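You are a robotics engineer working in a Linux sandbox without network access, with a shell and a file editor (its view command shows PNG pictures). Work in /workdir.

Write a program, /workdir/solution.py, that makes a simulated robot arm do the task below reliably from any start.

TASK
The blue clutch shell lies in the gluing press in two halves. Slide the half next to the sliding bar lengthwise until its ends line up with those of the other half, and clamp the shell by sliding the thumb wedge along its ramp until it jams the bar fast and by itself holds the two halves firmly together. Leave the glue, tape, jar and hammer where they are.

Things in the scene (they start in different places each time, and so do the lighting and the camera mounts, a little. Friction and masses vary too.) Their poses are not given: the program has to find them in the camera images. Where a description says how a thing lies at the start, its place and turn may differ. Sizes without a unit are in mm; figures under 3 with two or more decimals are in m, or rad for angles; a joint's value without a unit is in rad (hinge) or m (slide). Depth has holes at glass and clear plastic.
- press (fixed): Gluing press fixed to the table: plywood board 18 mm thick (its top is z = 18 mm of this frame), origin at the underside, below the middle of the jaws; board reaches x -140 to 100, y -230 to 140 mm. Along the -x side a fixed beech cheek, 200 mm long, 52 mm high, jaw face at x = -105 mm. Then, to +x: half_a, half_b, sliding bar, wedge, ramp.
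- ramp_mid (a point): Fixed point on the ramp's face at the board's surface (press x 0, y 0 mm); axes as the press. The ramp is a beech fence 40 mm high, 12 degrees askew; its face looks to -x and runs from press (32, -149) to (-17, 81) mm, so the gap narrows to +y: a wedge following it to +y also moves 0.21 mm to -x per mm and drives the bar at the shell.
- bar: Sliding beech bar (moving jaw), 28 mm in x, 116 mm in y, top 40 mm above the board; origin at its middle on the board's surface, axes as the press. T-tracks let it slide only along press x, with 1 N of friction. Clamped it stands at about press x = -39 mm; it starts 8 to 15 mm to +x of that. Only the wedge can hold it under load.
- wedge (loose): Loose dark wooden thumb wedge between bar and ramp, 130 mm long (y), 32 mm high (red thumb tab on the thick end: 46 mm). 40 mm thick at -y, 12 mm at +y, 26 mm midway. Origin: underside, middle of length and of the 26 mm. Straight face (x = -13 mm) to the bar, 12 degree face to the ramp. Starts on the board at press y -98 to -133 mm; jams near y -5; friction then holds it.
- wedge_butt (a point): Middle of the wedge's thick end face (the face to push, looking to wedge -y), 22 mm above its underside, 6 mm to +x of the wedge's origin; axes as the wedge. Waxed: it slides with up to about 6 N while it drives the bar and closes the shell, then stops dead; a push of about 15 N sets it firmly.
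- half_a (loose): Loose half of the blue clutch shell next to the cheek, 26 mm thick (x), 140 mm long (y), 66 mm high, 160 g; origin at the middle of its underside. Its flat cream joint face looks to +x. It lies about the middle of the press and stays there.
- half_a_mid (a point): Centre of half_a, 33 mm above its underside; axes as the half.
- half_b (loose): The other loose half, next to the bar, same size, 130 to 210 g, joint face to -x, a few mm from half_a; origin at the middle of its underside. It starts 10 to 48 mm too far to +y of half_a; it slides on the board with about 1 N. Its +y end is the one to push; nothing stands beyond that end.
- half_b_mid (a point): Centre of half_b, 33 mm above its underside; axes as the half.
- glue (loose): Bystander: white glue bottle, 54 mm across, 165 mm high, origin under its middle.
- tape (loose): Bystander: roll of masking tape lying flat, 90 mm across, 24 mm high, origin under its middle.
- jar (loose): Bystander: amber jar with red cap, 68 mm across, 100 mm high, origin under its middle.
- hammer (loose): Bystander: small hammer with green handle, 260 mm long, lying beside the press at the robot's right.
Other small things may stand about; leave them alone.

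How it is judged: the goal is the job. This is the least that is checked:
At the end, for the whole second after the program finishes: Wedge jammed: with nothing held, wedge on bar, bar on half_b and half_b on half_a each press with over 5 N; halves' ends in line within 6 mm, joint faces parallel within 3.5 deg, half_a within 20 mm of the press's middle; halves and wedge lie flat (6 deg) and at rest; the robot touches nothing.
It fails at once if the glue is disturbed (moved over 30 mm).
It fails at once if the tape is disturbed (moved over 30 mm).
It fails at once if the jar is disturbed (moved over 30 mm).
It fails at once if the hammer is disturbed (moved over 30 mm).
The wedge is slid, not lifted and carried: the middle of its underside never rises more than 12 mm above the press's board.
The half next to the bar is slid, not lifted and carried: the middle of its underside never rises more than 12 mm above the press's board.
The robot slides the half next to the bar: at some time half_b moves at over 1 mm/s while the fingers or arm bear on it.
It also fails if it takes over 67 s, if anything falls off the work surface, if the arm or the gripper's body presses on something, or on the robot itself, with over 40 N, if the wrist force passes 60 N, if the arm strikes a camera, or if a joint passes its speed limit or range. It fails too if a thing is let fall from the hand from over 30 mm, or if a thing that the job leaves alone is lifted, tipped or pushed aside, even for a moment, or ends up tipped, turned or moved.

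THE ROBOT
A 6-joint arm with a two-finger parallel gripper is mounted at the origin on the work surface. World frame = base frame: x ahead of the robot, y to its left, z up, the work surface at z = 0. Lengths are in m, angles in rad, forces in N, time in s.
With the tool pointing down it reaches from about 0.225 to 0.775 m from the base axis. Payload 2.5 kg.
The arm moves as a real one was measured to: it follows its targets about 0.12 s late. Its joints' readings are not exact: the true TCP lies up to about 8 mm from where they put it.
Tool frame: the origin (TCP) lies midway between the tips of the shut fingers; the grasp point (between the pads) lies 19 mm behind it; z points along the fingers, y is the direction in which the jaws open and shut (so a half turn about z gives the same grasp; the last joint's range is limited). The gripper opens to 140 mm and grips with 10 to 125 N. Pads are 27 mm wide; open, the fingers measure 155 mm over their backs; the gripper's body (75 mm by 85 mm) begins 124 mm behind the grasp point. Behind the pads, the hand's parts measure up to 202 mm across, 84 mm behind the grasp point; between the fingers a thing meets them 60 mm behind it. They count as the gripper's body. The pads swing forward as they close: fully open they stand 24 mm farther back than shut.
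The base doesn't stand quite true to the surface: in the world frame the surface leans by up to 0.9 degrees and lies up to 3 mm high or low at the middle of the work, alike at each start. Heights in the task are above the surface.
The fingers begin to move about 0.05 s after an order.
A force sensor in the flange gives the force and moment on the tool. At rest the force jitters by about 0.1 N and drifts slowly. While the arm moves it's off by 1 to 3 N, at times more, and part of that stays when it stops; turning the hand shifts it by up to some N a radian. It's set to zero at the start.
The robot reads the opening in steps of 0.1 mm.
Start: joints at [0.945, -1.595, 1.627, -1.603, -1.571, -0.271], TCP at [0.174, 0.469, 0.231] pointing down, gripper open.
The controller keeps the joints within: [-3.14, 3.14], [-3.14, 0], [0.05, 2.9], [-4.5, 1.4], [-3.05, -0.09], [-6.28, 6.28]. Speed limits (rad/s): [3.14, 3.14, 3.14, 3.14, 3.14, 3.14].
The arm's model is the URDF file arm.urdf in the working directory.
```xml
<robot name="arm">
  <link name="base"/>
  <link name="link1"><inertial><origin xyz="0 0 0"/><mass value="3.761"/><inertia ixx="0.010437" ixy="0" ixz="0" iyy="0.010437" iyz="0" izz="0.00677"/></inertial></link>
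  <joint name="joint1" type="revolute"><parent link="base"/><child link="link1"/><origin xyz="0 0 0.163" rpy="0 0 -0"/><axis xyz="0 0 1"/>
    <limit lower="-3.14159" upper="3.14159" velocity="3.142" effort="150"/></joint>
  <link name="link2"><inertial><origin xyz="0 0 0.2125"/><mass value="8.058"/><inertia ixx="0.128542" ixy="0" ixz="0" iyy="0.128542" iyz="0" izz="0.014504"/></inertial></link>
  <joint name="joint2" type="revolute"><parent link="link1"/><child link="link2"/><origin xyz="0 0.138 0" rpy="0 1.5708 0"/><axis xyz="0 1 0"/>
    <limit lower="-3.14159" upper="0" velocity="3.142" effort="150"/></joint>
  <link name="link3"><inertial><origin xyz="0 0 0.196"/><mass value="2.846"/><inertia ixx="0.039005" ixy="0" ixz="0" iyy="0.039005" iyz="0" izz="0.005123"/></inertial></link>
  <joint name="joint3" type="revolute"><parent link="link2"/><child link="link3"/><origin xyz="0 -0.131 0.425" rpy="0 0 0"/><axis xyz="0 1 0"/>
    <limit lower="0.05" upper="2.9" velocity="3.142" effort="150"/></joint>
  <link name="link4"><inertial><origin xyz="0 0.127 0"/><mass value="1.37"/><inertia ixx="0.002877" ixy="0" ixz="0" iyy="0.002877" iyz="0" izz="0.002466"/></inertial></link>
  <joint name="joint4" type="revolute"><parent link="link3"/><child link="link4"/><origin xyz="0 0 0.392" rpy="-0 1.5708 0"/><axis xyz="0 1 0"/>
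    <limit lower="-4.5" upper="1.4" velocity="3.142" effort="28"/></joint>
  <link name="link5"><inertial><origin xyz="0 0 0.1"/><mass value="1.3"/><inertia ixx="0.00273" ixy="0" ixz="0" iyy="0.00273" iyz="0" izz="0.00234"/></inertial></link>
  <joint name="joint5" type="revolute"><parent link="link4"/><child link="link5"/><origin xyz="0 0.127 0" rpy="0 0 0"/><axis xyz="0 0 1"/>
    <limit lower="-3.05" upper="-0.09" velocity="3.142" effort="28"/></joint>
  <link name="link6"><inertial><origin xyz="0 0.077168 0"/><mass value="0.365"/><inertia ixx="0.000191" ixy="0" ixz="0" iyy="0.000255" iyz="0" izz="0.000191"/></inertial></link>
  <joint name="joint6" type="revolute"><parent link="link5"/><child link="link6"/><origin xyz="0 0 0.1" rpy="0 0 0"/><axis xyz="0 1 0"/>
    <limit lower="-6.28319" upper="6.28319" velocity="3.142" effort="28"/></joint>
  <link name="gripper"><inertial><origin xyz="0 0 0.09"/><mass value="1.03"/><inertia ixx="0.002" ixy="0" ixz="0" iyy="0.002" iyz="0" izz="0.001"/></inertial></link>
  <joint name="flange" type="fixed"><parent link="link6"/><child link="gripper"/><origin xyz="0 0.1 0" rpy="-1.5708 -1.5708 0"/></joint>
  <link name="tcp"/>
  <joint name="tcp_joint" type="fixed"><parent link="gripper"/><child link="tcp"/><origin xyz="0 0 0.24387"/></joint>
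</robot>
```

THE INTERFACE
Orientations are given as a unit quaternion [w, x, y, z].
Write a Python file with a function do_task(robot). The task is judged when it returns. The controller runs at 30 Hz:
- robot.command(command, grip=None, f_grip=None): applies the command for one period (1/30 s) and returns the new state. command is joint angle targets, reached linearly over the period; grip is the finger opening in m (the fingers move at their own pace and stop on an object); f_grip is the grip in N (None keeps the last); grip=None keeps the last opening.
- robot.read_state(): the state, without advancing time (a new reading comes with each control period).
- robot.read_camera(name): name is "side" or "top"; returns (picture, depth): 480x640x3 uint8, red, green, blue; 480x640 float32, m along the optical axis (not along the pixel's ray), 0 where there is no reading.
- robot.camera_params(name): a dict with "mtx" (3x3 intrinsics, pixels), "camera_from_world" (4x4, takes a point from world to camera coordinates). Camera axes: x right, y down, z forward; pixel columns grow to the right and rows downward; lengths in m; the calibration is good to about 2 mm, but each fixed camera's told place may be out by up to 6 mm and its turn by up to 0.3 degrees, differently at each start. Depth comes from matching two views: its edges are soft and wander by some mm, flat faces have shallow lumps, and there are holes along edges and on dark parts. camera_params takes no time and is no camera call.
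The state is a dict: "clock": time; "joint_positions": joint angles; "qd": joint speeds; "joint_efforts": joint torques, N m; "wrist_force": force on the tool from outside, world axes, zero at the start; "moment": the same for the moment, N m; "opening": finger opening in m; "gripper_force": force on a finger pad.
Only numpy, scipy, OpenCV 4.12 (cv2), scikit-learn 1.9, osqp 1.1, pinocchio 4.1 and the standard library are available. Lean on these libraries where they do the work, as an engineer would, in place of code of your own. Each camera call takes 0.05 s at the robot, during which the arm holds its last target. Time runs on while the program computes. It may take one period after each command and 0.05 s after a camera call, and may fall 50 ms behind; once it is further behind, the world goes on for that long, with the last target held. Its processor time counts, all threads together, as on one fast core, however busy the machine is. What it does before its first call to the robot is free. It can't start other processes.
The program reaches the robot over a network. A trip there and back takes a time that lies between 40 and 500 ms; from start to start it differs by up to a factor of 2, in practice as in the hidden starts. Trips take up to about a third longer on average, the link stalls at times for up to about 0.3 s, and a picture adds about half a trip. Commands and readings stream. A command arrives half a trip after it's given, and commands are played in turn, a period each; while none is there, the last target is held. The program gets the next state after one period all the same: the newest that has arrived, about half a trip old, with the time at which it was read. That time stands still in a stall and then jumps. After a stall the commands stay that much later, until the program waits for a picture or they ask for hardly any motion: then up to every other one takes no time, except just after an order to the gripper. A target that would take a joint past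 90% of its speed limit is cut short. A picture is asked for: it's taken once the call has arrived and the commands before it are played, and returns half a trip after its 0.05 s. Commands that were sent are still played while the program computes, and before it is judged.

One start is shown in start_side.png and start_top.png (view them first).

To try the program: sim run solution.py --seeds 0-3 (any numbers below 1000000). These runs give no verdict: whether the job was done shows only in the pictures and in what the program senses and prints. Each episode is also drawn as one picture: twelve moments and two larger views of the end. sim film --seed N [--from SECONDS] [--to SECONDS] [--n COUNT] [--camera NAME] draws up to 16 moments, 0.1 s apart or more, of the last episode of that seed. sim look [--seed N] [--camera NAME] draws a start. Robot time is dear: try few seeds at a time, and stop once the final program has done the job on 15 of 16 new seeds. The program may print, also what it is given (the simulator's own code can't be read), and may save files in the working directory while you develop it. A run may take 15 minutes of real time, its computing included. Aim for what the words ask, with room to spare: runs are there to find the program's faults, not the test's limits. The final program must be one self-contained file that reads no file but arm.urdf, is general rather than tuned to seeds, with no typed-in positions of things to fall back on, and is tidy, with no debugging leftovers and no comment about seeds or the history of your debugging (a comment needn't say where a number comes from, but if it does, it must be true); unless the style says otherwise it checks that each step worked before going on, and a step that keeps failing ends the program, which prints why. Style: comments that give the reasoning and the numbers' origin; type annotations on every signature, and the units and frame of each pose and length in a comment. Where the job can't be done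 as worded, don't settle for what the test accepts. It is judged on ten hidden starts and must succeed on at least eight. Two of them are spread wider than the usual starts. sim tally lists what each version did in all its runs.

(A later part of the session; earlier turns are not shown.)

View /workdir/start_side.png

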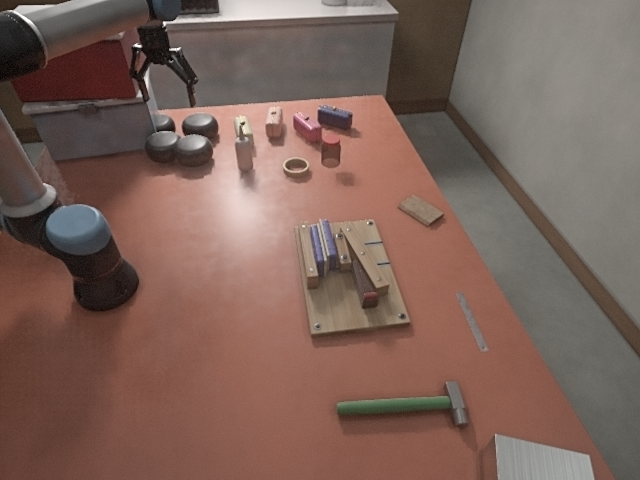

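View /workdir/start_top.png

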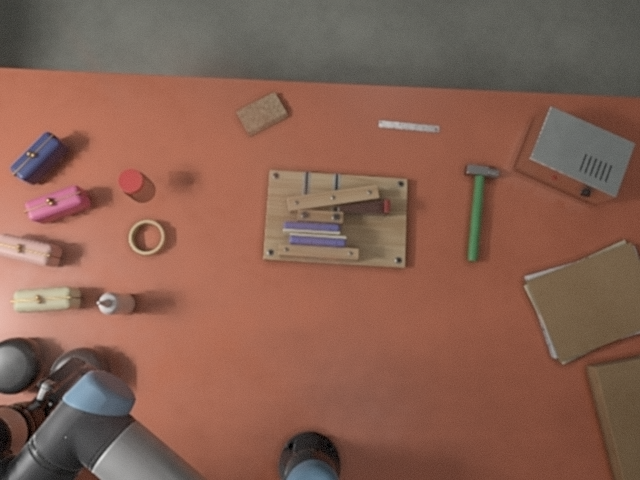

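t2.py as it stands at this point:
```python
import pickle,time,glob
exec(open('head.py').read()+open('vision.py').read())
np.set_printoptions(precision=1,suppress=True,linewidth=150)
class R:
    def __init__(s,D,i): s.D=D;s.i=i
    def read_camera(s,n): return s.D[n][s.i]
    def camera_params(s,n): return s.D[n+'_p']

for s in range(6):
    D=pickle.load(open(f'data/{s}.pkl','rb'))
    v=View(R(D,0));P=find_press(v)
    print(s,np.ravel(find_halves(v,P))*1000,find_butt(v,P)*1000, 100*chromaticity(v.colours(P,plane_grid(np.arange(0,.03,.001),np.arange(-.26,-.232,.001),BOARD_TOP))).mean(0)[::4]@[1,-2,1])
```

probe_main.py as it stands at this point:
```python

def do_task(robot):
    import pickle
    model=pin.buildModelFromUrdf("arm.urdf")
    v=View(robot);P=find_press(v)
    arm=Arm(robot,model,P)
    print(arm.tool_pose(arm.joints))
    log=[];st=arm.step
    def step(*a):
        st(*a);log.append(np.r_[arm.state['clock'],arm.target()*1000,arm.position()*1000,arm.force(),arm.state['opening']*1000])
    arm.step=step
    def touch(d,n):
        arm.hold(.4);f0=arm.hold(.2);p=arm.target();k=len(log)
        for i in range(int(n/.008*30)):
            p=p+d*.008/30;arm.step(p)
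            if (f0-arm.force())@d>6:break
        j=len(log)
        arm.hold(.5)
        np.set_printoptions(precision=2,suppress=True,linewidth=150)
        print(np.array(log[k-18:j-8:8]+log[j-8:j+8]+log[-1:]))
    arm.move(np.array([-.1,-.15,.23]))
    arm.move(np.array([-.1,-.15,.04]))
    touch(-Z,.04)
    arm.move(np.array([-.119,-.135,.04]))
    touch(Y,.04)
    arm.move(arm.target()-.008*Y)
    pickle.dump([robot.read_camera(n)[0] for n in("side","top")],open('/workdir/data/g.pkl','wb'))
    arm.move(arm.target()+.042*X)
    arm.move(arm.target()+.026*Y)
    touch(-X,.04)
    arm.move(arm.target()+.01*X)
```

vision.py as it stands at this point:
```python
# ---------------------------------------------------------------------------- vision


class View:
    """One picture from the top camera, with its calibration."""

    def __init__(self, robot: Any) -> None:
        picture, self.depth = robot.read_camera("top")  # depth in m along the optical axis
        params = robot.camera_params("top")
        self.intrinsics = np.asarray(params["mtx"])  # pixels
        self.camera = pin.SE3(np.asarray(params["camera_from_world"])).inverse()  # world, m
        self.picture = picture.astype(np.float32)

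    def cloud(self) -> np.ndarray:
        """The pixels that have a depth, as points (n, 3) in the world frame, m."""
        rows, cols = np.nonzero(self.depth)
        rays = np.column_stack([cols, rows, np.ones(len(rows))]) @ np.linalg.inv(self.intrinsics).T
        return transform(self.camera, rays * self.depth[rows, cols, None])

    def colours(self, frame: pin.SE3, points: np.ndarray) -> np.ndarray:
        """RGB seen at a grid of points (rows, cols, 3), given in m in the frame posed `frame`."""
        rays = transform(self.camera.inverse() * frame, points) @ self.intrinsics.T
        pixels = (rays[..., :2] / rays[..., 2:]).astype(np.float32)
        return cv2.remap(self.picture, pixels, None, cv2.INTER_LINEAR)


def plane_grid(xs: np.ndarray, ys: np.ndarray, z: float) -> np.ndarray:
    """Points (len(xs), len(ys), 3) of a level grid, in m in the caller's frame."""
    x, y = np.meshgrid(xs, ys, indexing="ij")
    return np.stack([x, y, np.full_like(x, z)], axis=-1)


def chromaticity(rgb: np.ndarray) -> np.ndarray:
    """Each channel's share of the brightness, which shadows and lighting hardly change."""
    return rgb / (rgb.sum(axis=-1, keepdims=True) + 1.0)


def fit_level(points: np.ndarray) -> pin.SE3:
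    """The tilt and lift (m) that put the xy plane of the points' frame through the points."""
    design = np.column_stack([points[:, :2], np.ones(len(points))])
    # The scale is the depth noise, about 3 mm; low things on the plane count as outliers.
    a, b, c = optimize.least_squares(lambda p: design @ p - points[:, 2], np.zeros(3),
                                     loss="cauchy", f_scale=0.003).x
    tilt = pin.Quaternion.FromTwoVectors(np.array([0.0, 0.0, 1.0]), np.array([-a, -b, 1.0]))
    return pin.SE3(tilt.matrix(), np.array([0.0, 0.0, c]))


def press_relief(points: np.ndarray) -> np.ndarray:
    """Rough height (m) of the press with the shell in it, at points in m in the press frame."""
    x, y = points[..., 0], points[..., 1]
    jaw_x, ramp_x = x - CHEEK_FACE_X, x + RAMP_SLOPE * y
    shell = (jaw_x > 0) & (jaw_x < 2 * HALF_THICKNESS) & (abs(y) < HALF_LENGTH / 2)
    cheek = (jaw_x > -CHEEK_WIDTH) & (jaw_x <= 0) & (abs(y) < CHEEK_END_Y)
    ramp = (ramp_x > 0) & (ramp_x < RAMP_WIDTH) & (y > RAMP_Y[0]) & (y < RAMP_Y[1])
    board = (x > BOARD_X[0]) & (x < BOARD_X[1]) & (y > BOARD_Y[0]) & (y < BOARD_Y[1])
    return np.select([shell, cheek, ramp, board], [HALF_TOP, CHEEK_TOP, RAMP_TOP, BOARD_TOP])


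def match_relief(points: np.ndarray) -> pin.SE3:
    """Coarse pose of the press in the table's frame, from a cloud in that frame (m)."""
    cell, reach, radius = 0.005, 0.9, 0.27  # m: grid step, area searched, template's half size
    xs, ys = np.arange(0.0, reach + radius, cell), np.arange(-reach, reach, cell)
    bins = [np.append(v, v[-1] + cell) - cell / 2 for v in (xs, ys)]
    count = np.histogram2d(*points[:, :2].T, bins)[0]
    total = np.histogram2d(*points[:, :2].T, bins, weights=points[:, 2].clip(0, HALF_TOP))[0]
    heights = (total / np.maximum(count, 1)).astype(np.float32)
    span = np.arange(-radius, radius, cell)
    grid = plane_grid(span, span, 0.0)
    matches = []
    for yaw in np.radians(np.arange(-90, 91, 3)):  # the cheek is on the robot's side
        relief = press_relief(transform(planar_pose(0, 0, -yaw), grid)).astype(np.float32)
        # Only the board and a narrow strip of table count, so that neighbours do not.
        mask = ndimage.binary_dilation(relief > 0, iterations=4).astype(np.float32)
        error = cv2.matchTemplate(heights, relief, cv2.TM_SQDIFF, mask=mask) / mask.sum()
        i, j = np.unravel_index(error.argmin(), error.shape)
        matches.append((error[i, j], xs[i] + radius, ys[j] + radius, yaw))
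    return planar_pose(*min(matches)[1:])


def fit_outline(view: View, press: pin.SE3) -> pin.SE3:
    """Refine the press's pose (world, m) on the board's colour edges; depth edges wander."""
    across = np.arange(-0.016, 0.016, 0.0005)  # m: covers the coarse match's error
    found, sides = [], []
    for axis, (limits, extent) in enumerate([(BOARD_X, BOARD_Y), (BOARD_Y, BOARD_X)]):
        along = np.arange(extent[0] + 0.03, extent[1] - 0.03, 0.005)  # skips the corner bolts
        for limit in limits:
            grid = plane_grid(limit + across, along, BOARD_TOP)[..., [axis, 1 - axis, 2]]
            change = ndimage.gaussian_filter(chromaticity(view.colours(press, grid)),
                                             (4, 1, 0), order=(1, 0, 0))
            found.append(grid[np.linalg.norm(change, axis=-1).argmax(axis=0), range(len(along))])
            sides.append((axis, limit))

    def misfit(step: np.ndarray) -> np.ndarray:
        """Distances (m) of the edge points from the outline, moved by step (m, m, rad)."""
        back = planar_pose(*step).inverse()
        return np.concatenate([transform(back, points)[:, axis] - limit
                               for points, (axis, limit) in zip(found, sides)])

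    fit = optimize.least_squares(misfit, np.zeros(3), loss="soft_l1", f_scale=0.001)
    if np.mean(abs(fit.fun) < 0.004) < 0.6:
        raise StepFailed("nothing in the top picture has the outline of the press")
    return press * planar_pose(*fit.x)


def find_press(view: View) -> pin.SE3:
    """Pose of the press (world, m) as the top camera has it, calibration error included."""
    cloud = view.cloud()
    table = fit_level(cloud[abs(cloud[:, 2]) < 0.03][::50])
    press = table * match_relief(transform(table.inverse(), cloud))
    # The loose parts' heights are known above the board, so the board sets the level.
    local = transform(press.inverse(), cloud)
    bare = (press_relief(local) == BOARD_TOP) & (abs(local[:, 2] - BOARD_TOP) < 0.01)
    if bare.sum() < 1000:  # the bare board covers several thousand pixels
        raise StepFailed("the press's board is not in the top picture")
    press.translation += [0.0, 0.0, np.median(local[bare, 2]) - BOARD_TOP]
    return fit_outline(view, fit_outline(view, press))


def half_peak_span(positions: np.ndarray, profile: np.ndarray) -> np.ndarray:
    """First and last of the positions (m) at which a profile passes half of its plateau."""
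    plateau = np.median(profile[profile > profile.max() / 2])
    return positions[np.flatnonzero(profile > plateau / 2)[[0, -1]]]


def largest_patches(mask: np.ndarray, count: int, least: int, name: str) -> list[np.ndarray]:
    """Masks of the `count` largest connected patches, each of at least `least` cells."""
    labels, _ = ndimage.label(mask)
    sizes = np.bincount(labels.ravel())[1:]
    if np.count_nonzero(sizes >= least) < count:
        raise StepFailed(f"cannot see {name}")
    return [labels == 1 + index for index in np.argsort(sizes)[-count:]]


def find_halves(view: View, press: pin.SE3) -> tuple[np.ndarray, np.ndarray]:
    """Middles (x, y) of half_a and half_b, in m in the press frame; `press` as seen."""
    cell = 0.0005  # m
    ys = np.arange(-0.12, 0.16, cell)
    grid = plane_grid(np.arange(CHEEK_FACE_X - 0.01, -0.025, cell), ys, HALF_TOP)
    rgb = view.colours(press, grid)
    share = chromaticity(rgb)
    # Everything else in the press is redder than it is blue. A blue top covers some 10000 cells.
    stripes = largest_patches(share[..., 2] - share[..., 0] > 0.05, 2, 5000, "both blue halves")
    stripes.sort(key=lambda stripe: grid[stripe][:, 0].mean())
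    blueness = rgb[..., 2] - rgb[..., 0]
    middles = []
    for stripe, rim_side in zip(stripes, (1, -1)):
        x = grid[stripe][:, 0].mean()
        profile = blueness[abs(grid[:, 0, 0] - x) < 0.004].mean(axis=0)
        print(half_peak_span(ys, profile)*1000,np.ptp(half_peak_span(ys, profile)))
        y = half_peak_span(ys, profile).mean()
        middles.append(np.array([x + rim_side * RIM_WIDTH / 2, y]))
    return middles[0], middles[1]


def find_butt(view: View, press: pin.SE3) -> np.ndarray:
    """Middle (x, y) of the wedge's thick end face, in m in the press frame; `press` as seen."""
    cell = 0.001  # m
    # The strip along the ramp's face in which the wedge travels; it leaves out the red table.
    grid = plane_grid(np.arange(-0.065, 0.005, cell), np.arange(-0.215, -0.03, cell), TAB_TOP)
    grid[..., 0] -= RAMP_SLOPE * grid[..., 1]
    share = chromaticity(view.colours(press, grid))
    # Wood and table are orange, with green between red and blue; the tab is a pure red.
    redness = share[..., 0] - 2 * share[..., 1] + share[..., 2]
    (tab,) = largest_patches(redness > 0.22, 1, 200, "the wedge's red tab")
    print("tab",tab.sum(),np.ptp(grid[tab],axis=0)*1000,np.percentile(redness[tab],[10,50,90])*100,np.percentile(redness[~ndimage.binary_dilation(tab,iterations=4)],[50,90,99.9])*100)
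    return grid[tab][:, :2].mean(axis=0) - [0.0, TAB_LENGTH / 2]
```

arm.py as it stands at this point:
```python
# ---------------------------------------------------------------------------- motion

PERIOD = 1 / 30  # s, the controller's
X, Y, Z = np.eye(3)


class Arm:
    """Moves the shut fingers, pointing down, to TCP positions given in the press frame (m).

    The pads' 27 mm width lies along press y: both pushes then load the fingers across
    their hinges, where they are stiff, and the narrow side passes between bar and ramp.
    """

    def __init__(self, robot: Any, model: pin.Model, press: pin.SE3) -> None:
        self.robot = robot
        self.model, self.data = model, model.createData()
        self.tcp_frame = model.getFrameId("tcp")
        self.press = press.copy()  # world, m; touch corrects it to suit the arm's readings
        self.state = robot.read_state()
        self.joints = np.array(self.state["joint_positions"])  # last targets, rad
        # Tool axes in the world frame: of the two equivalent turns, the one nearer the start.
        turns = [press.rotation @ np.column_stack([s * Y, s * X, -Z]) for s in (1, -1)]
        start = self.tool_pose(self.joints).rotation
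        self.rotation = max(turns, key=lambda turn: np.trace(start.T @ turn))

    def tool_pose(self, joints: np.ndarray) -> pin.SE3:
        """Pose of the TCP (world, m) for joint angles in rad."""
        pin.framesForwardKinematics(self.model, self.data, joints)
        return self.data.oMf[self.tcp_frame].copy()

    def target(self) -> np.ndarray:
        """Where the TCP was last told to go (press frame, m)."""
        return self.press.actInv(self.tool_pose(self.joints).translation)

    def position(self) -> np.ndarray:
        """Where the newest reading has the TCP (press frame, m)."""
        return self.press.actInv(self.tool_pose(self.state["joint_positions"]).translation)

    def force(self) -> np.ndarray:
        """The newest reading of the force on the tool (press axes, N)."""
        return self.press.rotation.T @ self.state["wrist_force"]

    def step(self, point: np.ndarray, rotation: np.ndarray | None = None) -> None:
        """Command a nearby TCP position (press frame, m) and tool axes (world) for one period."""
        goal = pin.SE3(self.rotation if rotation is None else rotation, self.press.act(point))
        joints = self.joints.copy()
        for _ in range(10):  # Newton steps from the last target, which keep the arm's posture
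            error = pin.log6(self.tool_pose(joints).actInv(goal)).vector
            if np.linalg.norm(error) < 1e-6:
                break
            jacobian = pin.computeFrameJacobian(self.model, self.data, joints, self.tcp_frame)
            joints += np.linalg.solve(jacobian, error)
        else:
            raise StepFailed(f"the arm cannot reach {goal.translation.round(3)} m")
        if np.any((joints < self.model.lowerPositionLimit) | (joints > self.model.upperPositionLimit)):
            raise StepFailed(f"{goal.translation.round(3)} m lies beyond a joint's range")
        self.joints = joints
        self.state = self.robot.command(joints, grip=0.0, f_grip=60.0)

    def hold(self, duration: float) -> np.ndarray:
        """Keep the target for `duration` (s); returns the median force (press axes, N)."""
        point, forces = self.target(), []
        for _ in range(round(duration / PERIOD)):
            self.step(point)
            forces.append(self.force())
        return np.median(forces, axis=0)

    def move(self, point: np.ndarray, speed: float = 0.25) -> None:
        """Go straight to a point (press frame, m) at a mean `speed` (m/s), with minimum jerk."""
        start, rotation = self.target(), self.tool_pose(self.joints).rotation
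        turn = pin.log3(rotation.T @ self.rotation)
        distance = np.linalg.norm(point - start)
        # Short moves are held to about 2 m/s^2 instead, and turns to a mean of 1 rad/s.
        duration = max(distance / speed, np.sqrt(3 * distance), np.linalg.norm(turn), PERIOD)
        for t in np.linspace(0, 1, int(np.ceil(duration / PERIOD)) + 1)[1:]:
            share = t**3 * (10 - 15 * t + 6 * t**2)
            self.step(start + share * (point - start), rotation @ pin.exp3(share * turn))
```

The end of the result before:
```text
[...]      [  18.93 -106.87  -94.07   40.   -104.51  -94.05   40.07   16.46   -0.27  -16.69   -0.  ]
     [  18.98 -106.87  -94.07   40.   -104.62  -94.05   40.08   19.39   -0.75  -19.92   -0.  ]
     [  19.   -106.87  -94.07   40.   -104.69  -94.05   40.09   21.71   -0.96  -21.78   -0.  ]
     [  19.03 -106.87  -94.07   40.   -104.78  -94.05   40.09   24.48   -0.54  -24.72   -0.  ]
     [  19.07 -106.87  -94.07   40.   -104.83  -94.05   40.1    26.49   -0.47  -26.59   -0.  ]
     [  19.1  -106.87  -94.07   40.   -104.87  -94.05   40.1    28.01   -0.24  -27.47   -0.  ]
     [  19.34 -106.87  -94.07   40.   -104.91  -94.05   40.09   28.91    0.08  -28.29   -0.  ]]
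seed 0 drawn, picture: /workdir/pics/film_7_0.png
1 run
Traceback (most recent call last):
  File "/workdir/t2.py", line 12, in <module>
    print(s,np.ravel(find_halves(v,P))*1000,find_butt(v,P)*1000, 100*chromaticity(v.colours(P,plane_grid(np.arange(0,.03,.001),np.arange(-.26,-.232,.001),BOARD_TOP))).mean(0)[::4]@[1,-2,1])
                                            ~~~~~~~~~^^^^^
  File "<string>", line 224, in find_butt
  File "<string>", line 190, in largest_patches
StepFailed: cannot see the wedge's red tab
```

```bash
cd /workdir; cat > t3.py <<'E'
exec(open('t2.py').read().split('for s in range')[0])
a,b=pickle.load(open('data/g.pkl','rb'))
cv2.imwrite('pics/g.png',np.hstack([cv2.resize(a[200:360,190:350,::-1],None,fx=6,fy=6,interpolation=2),cv2.resize(b[160:400,240:440,::-1],None,fx=4,fy=4,interpolation=2)]))
for s in range(6):
    D=pickle.load(open(f'data/{s}.pkl','rb'))
    v=View(R(D,0));P=find_press(v)
    print(s,np.ravel(find_halves(v,P))*1000)
    c=v.colours(P,plane_grid(np.arange(0,.015,.001),np.arange(-.25,-.14,.004),TAB_TOP)).mean(0)
    print((100*chromaticity(c)@[1,-2,1]).round().astype(int))
E
python t3.py
```

View /workdir/pics/g.png

View /workdir/pics/film_7_0.png

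```text
[-64.   66.5] 0.13050000000000012
[-29.5 101. ] 0.13050000000000012
0 [-90.8   1.3 -59.8  35.8]
[11 10 11 12 12 11 10  3 -1 -2 -3 -3 -3 -3 -3 -3 -3 -3 -1  4 15 21 22 20 19 11  9  8]
[-61.5  69. ] 0.13050000000000012
[-33.   98.5] 0.13150000000000012
1 [-91.5   3.8 -61.3  32.8]
[10 10 10 10  9  8  2 -2 -4 -5 -5 -5 -5 -5 -4 -1  5 15 18 18 12  6  5  4  4  4  4  4]
[-69.   62.5] 0.13150000000000012
[-36.  96.] 0.13200000000000012
2 [-91.3  -3.2 -61.1  30. ]
[13 13 13 12 13 11  9  1 -2 -3 -3 -3 -3 -3 -3 -1  4 15 24 23 20 23 16 10  9  8  8  8]
[-65.5  67. ] 0.13250000000000012
[-39.5  91. ] 0.13050000000000012
3 [-92.7   0.8 -62.8  25.8]
[11 11 11 11 12 12 11  8  2 -2 -3 -3 -3 -3 -3 -3 -3 -3 -1  5 16 21 18 18 20 13  9  7]
[-62.5  68. ] 0.13050000000000012
[-27.5 102. ] 0.12950000000000012
4 [-91.3   2.8 -60.8  37.3]
[11 12 12 12 11  8  1 -2 -4 -4 -5 -5 -4 -4 -4 -4 -4 -4 -4 -4 -2  3 15 22 24 23 23 14]
[-67.5  64. ] 0.13150000000000012
[-35.5  96.5] 0.13200000000000012
5 [-91.1  -1.7 -59.4  30.5]
[11 10 11 13 12  7  1 -1 -2 -2 -2 -2 -2 -3 -3 -2 -3 -2 -3 -1  3 11 19 18 16 16 12  8]
```

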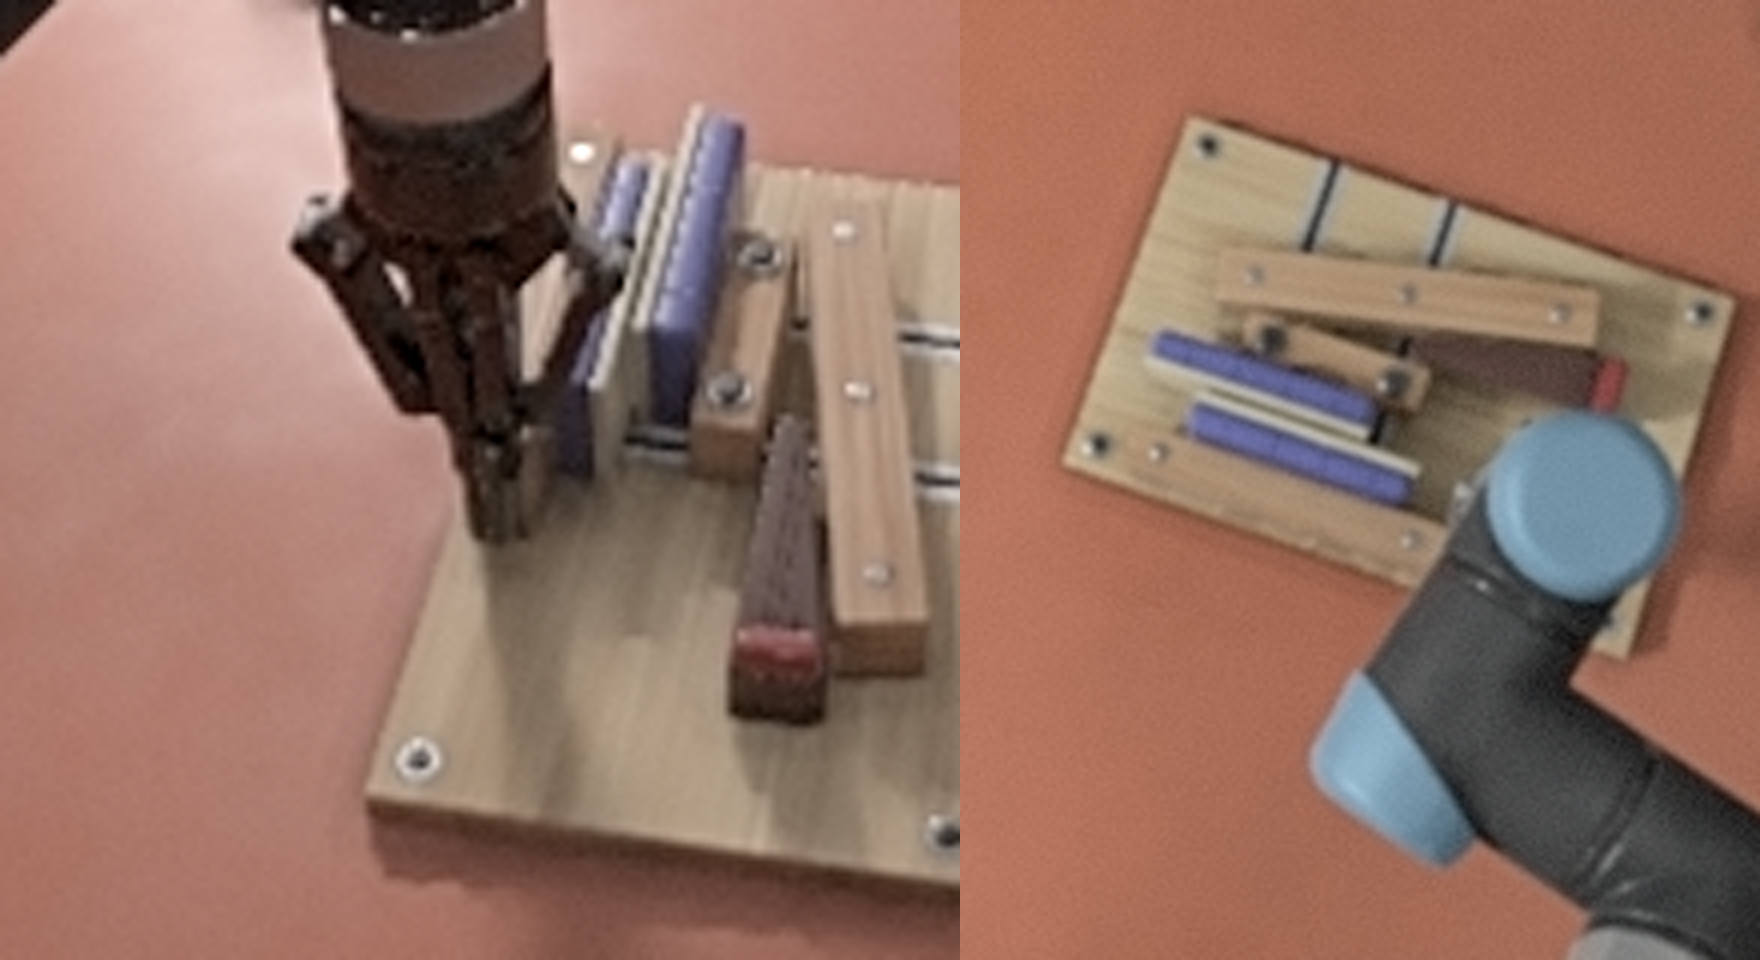

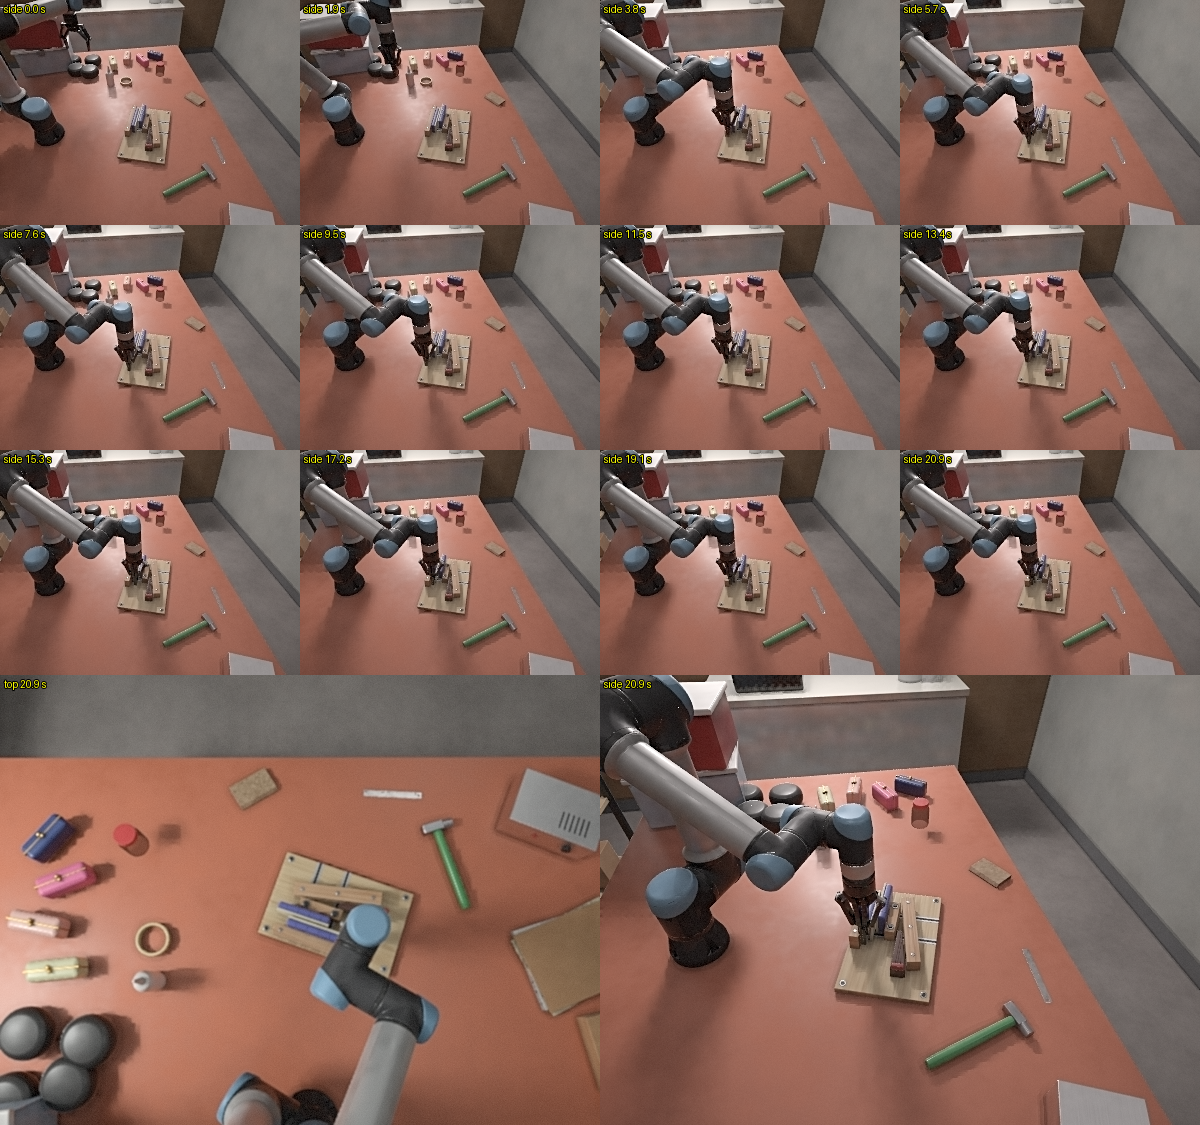

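```bash
cd /workdir; python - <<'E'
import re
s=open('vision.py').read()
s=re.sub(r" +print\(.*\n","",s)
a=s.index("    share = chromaticity(view.colours(press, grid))\n    # Wood"); b=s.index("    return grid[tab]")
s=s[:a]+'''    rgb = view.colours(press, grid)
    # Wood has its green midway between its red and its blue; the tab is a pure red.
    redness = rgb[..., 0] - 2 * rgb[..., 1] + rgb[..., 2]
    red = (redness > redness.max() / 2) & (redness > 0.1 * rgb.sum(axis=-1))
    (tab,) = largest_patches(red, 1, 150, "the wedge's red tab")  # it covers some 500 cells
'''+s[b:]
open('vision.py','w').write(s)
s=open('arm.py').read()
s=s.replace("self.robot.command(joints, grip=0.0, f_grip=60.0)","self.robot.command(joints)")
s=s.replace('''    def hold(self''','''    def shut_fingers(self) -> None:
        """Order the fingers shut, firmly enough to act as one; they close as the arm moves on."""
        self.state = self.robot.command(self.joints, grip=0.0, f_grip=60.0)

    def hold(self''')
s+='''
    def hop(self, point: np.ndarray) -> None:
        """Go to a point (press frame, m) by rising, crossing above the press and descending."""
        self.move(np.append(self.target()[:2], CROSSING_Z))
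        self.move(np.append(point[:2], CROSSING_Z))
        self.move(point, speed=0.12)

    def settle(self) -> np.ndarray:
        """Wait until the arm has arrived; returns the force sensor's zero there (press axes, N)."""
        for _ in range(round(3.0 / PERIOD)):  # far longer than the link's worst delay
            if np.linalg.norm(self.position() - self.target()) < 0.0003:
                return self.hold(0.23)
            self.hold(PERIOD)
        raise StepFailed("the arm is held back from its target")

    def push(self, goal: np.ndarray, pace: Pace, zero: np.ndarray) -> bool:
        """Advance to `goal` (press frame, m); True if the pace's force was met on the way.

        `zero` is the force reading without contact (press axes, N).
        """
        start = self.target()
        length = float(np.linalg.norm(goal - start))
        direction = (goal - start) / max(length, 1e-9)
        travel = 0.0
        while travel < length:
            if self.state["clock"] > DEADLINE:
                raise StepFailed("time ran out during a push")
            # A true contact persists when the target stops, unlike a spike of sensor error.
            if ((zero - self.force()) @ direction > pace.force
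                    and (zero - self.hold(0.1)) @ direction > pace.force):
                return True
            leash = (self.position() - start) @ direction + pace.lead
            travel = max(travel, min(travel + pace.speed * PERIOD, leash, length))
            self.step(start + travel * direction)
        return False


'''
s=s.replace('''X, Y, Z = np.eye(3)
''','''DEADLINE = 64.0  # s: leaves time to withdraw within the task's 67 s
CROSSING_Z = HALF_TOP + 0.035  # m, press frame: the fingertips clear all that is in the press
X, Y, Z = np.eye(3)


@dataclass(frozen=True)
class Pace:
    """How to advance towards a contact.

    Readings trail the targets by about 0.2 s, and by more when the link stalls, so a force
    threshold alone acts late. Keeping the target within `lead` of the last position read
    bounds the force at about lead times stiffness, whatever the delay. Pressing on board
    and cheek gave a stiffness of about 32 N/mm downwards, 8 N/mm in y and 14 N/mm in x.
    """

    speed: float  # m/s
    lead: float  # m
    force: float  # N against the motion at which to stop


FEEL_DOWN = Pace(speed=0.004, lead=0.0006, force=3.0)
FEEL_SIDEWAYS = Pace(speed=0.007, lead=0.0014, force=3.0)
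SLIDE_HALF = Pace(speed=0.020, lead=0.0045, force=8.0)  # the half needs about 1 N
SLIDE_WEDGE = Pace(speed=0.020, lead=0.0045, force=13.0)  # the wedge needs up to about 6 N
# The arm's lag adds a few N, which makes sure of the 15 N that set the wedge firmly.
SET_WEDGE = Pace(speed=0.005, lead=0.0060, force=16.0)
''')
open('arm.py','w').write(s)
E
cat > job.py <<'E'
# ---------------------------------------------------------------------------- the job

# From the TCP to the outside of the shut fingers (m, press axes).
FINGERS_X = (0.155 - 0.140) / 2  # a finger's thickness: width over the backs less the opening
FINGERS_Y = 0.027 / 2  # half a pad's width

PUSH_Z = BOARD_TOP + 0.012  # m, press frame: fingertips low, so that things slide and don't tip
STANDOFF = 0.010  # m between fingers and a thing when going up or down beside it
SIGHT_ERROR = 0.018  # m along one axis: camera's place 6, its turn 6, arm 8, not all at once
IN_LINE = 0.002  # m between the halves' ends that needs no more pushing: about a pixel
IN_LINE_LIMIT = 0.0045  # m: the task's 6 mm less the camera's error
JAM_BUTT_Y = WEDGE_JAM_Y - WEDGE_LENGTH / 2  # m, press frame
JAM_RANGE = 0.015  # m either way; a millimetre in the stack's thickness makes 5 mm here
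# TCP position (press frame, m) at which the arm hides neither shell nor wedge from the top
# camera: beyond the -y end, because the forearm lies to the -y side of the hand.
LOOKOUT = np.array([CHEEK_FACE_X, BOARD_Y[0] - 0.04, CROSSING_Z + 0.01])


@dataclass(frozen=True)
class Layout:
    """Positions (x, y) of the loose parts, in m in the press frame."""

    half_a: np.ndarray
    half_b: np.ndarray
    butt: np.ndarray

    @property
    def overhang(self) -> float:
        """How far half_b lies to +y of half_a (m)."""
        return float(self.half_b[1] - self.half_a[1])

    @property
    def gap(self) -> float:
        """Width of the joint between the halves (m)."""
        return float(self.half_b[0] - self.half_a[0] - HALF_THICKNESS)


def read_layout(view: View, seen_press: pin.SE3) -> Layout:
    """Locate the loose parts; measured against `seen_press` (world, m), camera error cancels."""
    return Layout(*find_halves(view, seen_press), find_butt(view, seen_press))


def look(arm: Arm, seen_press: pin.SE3) -> Layout:
    """Take the arm out of the way and locate the loose parts; `seen_press` in world, m."""
    arm.move(np.append(arm.target()[:2], CROSSING_Z))
    arm.move(LOOKOUT)
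    arm.settle()
    return read_layout(View(arm.robot), seen_press)


def touch(arm: Arm, expected: np.ndarray, direction: np.ndarray, pace: Pace, name: str) -> None:
    """Feel for a fixed face and shift the arm's press frame along `direction` to agree with it.

    `expected` is the TCP's position at contact (press frame, m), `direction` a press axis.
    """
    arm.move(expected - SIGHT_ERROR * direction, speed=0.15)
    if not arm.push(expected + SIGHT_ERROR * direction, pace, arm.settle()):
        raise StepFailed(f"the fingers did not meet {name} where the camera saw it")
    error = (arm.position() - expected) @ direction
    print("DBG",name,round(error*1000,1),arm.state["clock"],arm.force().round(1))
    arm.press.translation += arm.press.rotation @ (error * direction)
    arm.move(expected - STANDOFF * direction)


def register(arm: Arm) -> None:
    """Bring the arm to the press and correct its press frame by touch, one axis at a time."""
    board = np.array([-0.07, -0.15, BOARD_TOP])  # bare board between cheek and wedge
    arm.shut_fingers()
    arm.move(np.append(board[:2], arm.target()[2]), speed=0.3)  # start height clears the glue
    if arm.state["opening"] > 0.003:
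        raise StepFailed("the fingers did not shut")
    touch(arm, board, -Z, FEEL_DOWN, "the board")
    z = CHEEK_TOP - 0.02  # only the pads, whose size is known, reach below the cheek's top
    end = np.array([CHEEK_FACE_X - CHEEK_WIDTH / 2, -CHEEK_END_Y - FINGERS_Y, z])
    touch(arm, end, Y, FEEL_SIDEWAYS, "the cheek's end")
    # The jaw face is free for 30 mm beyond half_a; half of the pad's width goes in there.
    face = np.array([CHEEK_FACE_X + FINGERS_X, -CHEEK_END_Y, z])
    arm.move(np.append(face[0] + SIGHT_ERROR, arm.target()[1:]))
    touch(arm, face, -X, FEEL_SIDEWAYS, "the cheek's jaw face")


def line_up_halves(arm: Arm, seen_press: pin.SE3, layout: Layout) -> Layout:
    """Push half_b until the camera shows the ends in line; `seen_press` in world, m."""
    last_side, stop_y = 0.0, 0.0
    for _ in range(3):
        side = float(np.sign(layout.overhang))  # the end that sticks out is the one to push
        reach = side * (HALF_LENGTH / 2 + FINGERS_Y)  # from a half's middle to the TCP
        # A repeat goes on by what is left, which takes out any error that touch has missed.
        stop_y = stop_y - layout.overhang if side == last_side else layout.half_a[1] + reach
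        last_side = side
        x, y = layout.half_b
        arm.hop(np.array([x, y + reach + side * STANDOFF, PUSH_Z]))
        if arm.push(np.array([x, stop_y, PUSH_Z]), SLIDE_HALF, arm.settle()):
            print("half_b resisted the push")
            last_side = 0.0  # the stop was not reached, so it says nothing about the next
        arm.hold(0.2)  # the lagging arm finishes the stroke
        print("DBG half",arm.force().round(1),arm.state["clock"])
        arm.move(arm.target() + side * STANDOFF * Y)
        layout = look(arm, seen_press)
        print("DBG",layout)
        print(f"half_b pushed: ends {layout.overhang * 1000:+.1f} mm out of line")
        if abs(layout.overhang) <= IN_LINE:
            break
    if abs(layout.overhang) > IN_LINE_LIMIT:
        raise StepFailed("three pushes did not bring the halves' ends into line")
    return layout


def behind_butt(x: float, y: float) -> np.ndarray:
    """TCP position for pushing a wedge whose butt's middle is at x, y (all press frame, m)."""
    # The butt's middle is 6 mm to +x of the wedge's. Pushing behind the latter keeps the
    # tip from swinging away from the ramp and into the end of the bar.
    return np.array([x - 0.006, y - FINGERS_Y, PUSH_Z])


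def along_ramp(y: float) -> np.ndarray:
    """TCP position for pushing a wedge on the ramp with its butt at y (press frame, m)."""
    return behind_butt(-RAMP_SLOPE * y - BUTT_WIDTH / 2, y)


def drive_wedge(arm: Arm, butt: np.ndarray) -> float | None:
    """Push the wedge from `butt` (x, y; press frame, m) until it stops, and let go of it.

    Returns the butt's y (press frame, m) under the setting force, or None if it never took it.
    """
    x, y = butt
    arm.hop(behind_butt(x, y - STANDOFF))
    zero = arm.settle()
    slow_y = JAM_BUTT_Y - JAM_RANGE
    meet_y = -(x + BUTT_WIDTH / 2) / RAMP_SLOPE  # going straight, it meets the ramp here
    if y < slow_y:
        for leg_y in (np.clip(meet_y, y, slow_y), slow_y):
            if arm.push(along_ramp(leg_y), SLIDE_WEDGE, zero):
                break
            print("DBG leg",arm.position().round(4),(arm.force()-zero).round(1),arm.state["clock"])
    set_y = None
    end = along_ramp(JAM_BUTT_Y + JAM_RANGE)
    while set_y is None and arm.push(end, SET_WEDGE, zero):
        # A jammed wedge keeps up its resistance; one that only caught slips on and is followed.
        arm.hold(0.3)
        if (zero - arm.hold(0.3)) @ Y > SET_WEDGE.force:
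            set_y = float(arm.position()[1] + FINGERS_Y)
        print("DBG set",set_y,(arm.force()-zero).round(1),arm.state["clock"],(arm.target()-arm.position()).round(4))
    arm.move(arm.target() - (STANDOFF + SET_WEDGE.lead) * Y, speed=0.03)
    return set_y


def clamp_shell(arm: Arm, seen_press: pin.SE3, layout: Layout) -> Layout:
    """Jam the wedge and check that it stays put by itself; `seen_press` in world, m."""
    for _ in range(2):
        set_y = drive_wedge(arm, layout.butt)
        layout = look(arm, seen_press)
        print("DBG",layout,layout.gap)
        # The margins on what the camera sees are one to two of its 2.5 mm pixels.
        if set_y is None:
            fault = "the wedge never took the setting force"
        elif set_y < JAM_BUTT_Y - JAM_RANGE:
            fault = "the wedge stuck short of its seat"
        elif layout.butt[1] < set_y - 0.005:
            fault = "the wedge slid back when let go"
        elif layout.gap > 0.003:
            fault = "the joint between the halves is still open"
        else:
            return layout
        print(fault)
    raise StepFailed(f"after two pushes {fault}")


def do_task(robot: Any) -> None:
    """Do the whole job, or print why it had to stop."""
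    model = pin.buildModelFromUrdf("arm.urdf")
    try:
        view = View(robot)
        seen_press = find_press(view)
        layout = read_layout(view, seen_press)
        print("DBG",seen_press.translation.round(3),np.degrees(pin.rpy.matrixToRpy(seen_press.rotation)).round(1),layout)
        arm = Arm(robot, model, seen_press)
        register(arm)
        layout = line_up_halves(arm, seen_press, layout)
        layout = clamp_shell(arm, seen_press, layout)
        if abs(layout.overhang) > IN_LINE_LIMIT:
            raise StepFailed(f"clamping left the ends {layout.overhang * 1000:+.1f} mm out of line")
        print(f"done: shell clamped, ends {layout.overhang * 1000:+.1f} mm out of line")
    except StepFailed as failure:
        print(f"stopped: {failure}")
E
cat > dbg.py <<'E'

np.set_printoptions(precision=4,suppress=True,linewidth=200)
_vi=View.__init__
def _init(s,robot):
    import pickle
    _vi(s,robot)
    k=int(abs(s.camera.translation[0])*1e9)%100000
    pickle.dump(dict(top=[(s.picture.astype('uint8'),s.depth)],top_p=robot.camera_params('top')),open(f"/workdir/data/v{k}_{int(robot.read_state()['clock']):02d}.pkl",'wb'))
    if robot.read_state()['clock']<1: print("key",k)
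View.__init__=_init
E
cat > mk.sh <<'E'
cat head.py vision.py arm.py job.py dbg.py > dev.py
cat head.py vision.py arm.py job.py | grep -v '"DBG' > solution.py
E
sh mk.sh; python t2.py && sim run dev.py --seeds 0-1
```

```text
0 [-90.8   1.3 -59.8  35.8] [   9.4 -169.1] [10.8 10.6 11.  11.7 12.3 11.7 10.4]
1 [-91.5   3.8 -61.3  32.8] [   8.3 -184.2] [10.2 10.1 10.1 10.2 10.3  9.5  7.9]
2 [-91.3  -3.2 -61.1  30. ] [  10.9 -180.6] [12.4 12.6 12.6 12.6 12.7 11.5 10. ]
3 [-92.7   0.8 -62.8  25.8] [   9.4 -169.4] [10.8 10.8 11.1 11.6 11.5 11.2  9.1]
4 [-91.3   2.8 -60.8  37.3] [  10.3 -160.7] [10.5 11.1 12.  12.1 12.2 11.5  9.7]
5 [-91.1  -1.7 -59.4  30.5] [  11.1 -164.2] [10.8 10.8 10.5 10.5 12.3 12.6 10.5]
seed 0: ran (51.08 s, 0.36 s of it while the program computed)
  peaks (forces smoothed over 0.04 s; joint_speed as a share of its limit): {'wrist_N': 24.52, 'joint_speed': 0.52}
  printed:
    key 70806
    DBG [ 0.568 -0.041  0.004] [  0.6  -0.3 -19.7] Layout(half_a=array([-0.0908,  0.0013]), half_b=array([-0.0598,  0.0358]), butt=array([ 0.0094, -0.1691]))
    DBG the board 8.1 15.4667 [-4.2  0.5  9.9]
    DBG the cheek's end -1.0 20.0917 [-0.3 -6.6 -1.1]
    DBG the cheek's jaw face 6.7 26.1917 [ 8.5 -0.1 -8.5]
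    DBG half [-0.6  0.9  0.3] 32.325
    DBG Layout(half_a=array([-0.0909,  0.001 ]), half_b=array([-0.0609,  0.0025]), butt=array([ 0.0096, -0.1691]))
    half_b pushed: ends +1.5 mm out of line
    DBG leg [ 0.0035 -0.1561  0.03  ] [-0.5 -1.3  0.1] 39.45
    DBG leg [-0.0074 -0.1019  0.03  ] [-0.8 -2.9 -0.5] 42.4583
    DBG set -0.0687937591696049 [  3.2 -24.6  -3.6] 47.15 [-0.0005  0.0034 -0.0002]
    DBG Layout(half_a=array([-0.0926,  0.0013]), half_b=array([-0.0652,  0.0023]), butt=array([-0.0075, -0.0675])) 0.001305576104744282
    done: shell clamped, ends +1.0 mm out of line
seed 1: ran (49.03 s, 0.37 s of it while the program computed)
  peaks (forces smoothed over 0.04 s; joint_speed as a share of its limit): {'wrist_N': 21.08, 'joint_speed': 0.59}
  printed:
    key 65623
    DBG [ 0.574  0.222 -0.001] [ 0.5 -0.7 18. ] Layout(half_a=array([-0.0915,  0.0038]), half_b=array([-0.0613,  0.0328]), butt=array([ 0.0083, -0.1842]))
    DBG the board 1.1 10.875 [-1.2  3.2  9.1]
    DBG the cheek's end -6.4 14.0417 [ 3.2 -6.9 -4. ]
    DBG the cheek's jaw face 2.6 18.6417 [11.6  0.4 -7.6]
    DBG half [2.  2.7 0.4] 23.6083
    DBG Layout(half_a=array([-0.0915,  0.003 ]), half_b=array([-0.0613,  0.0053]), butt=array([ 0.0087, -0.1842]))
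    half_b pushed: ends +2.3 mm out of line
    DBG half [ 2.   2.8 -0. ] 30.2167
    DBG Layout(half_a=array([-0.0915,  0.003 ]), half_b=array([-0.0613,  0.0025]), butt=array([ 0.0085, -0.1843]))
    half_b pushed: ends -0.5 mm out of line
    DBG leg [ 0.0025 -0.1506  0.03  ] [-0.5 -0.6 -0.4] 38.0917
    DBG leg [-0.0074 -0.1017  0.03  ] [-1.1 -2.  -1.2] 40.725
    DBG set -0.06955008786871106 [  4.9 -20.   -6.8] 45.1917 [-0.0004  0.003  -0.0002]
    DBG Layout(half_a=array([-0.0929,  0.003 ]), half_b=array([-0.0663,  0.0028]), butt=array([-0.0068, -0.0686])) 0.0005967256615442111
    done: shell clamped, ends -0.3 mm out of line
seed 0 drawn, picture: /workdir/pics/film_9_0.png
seed 1 drawn, picture: /workdir/pics/film_9_1.png
2 run
```

View /workdir/pics/film_9_0.png

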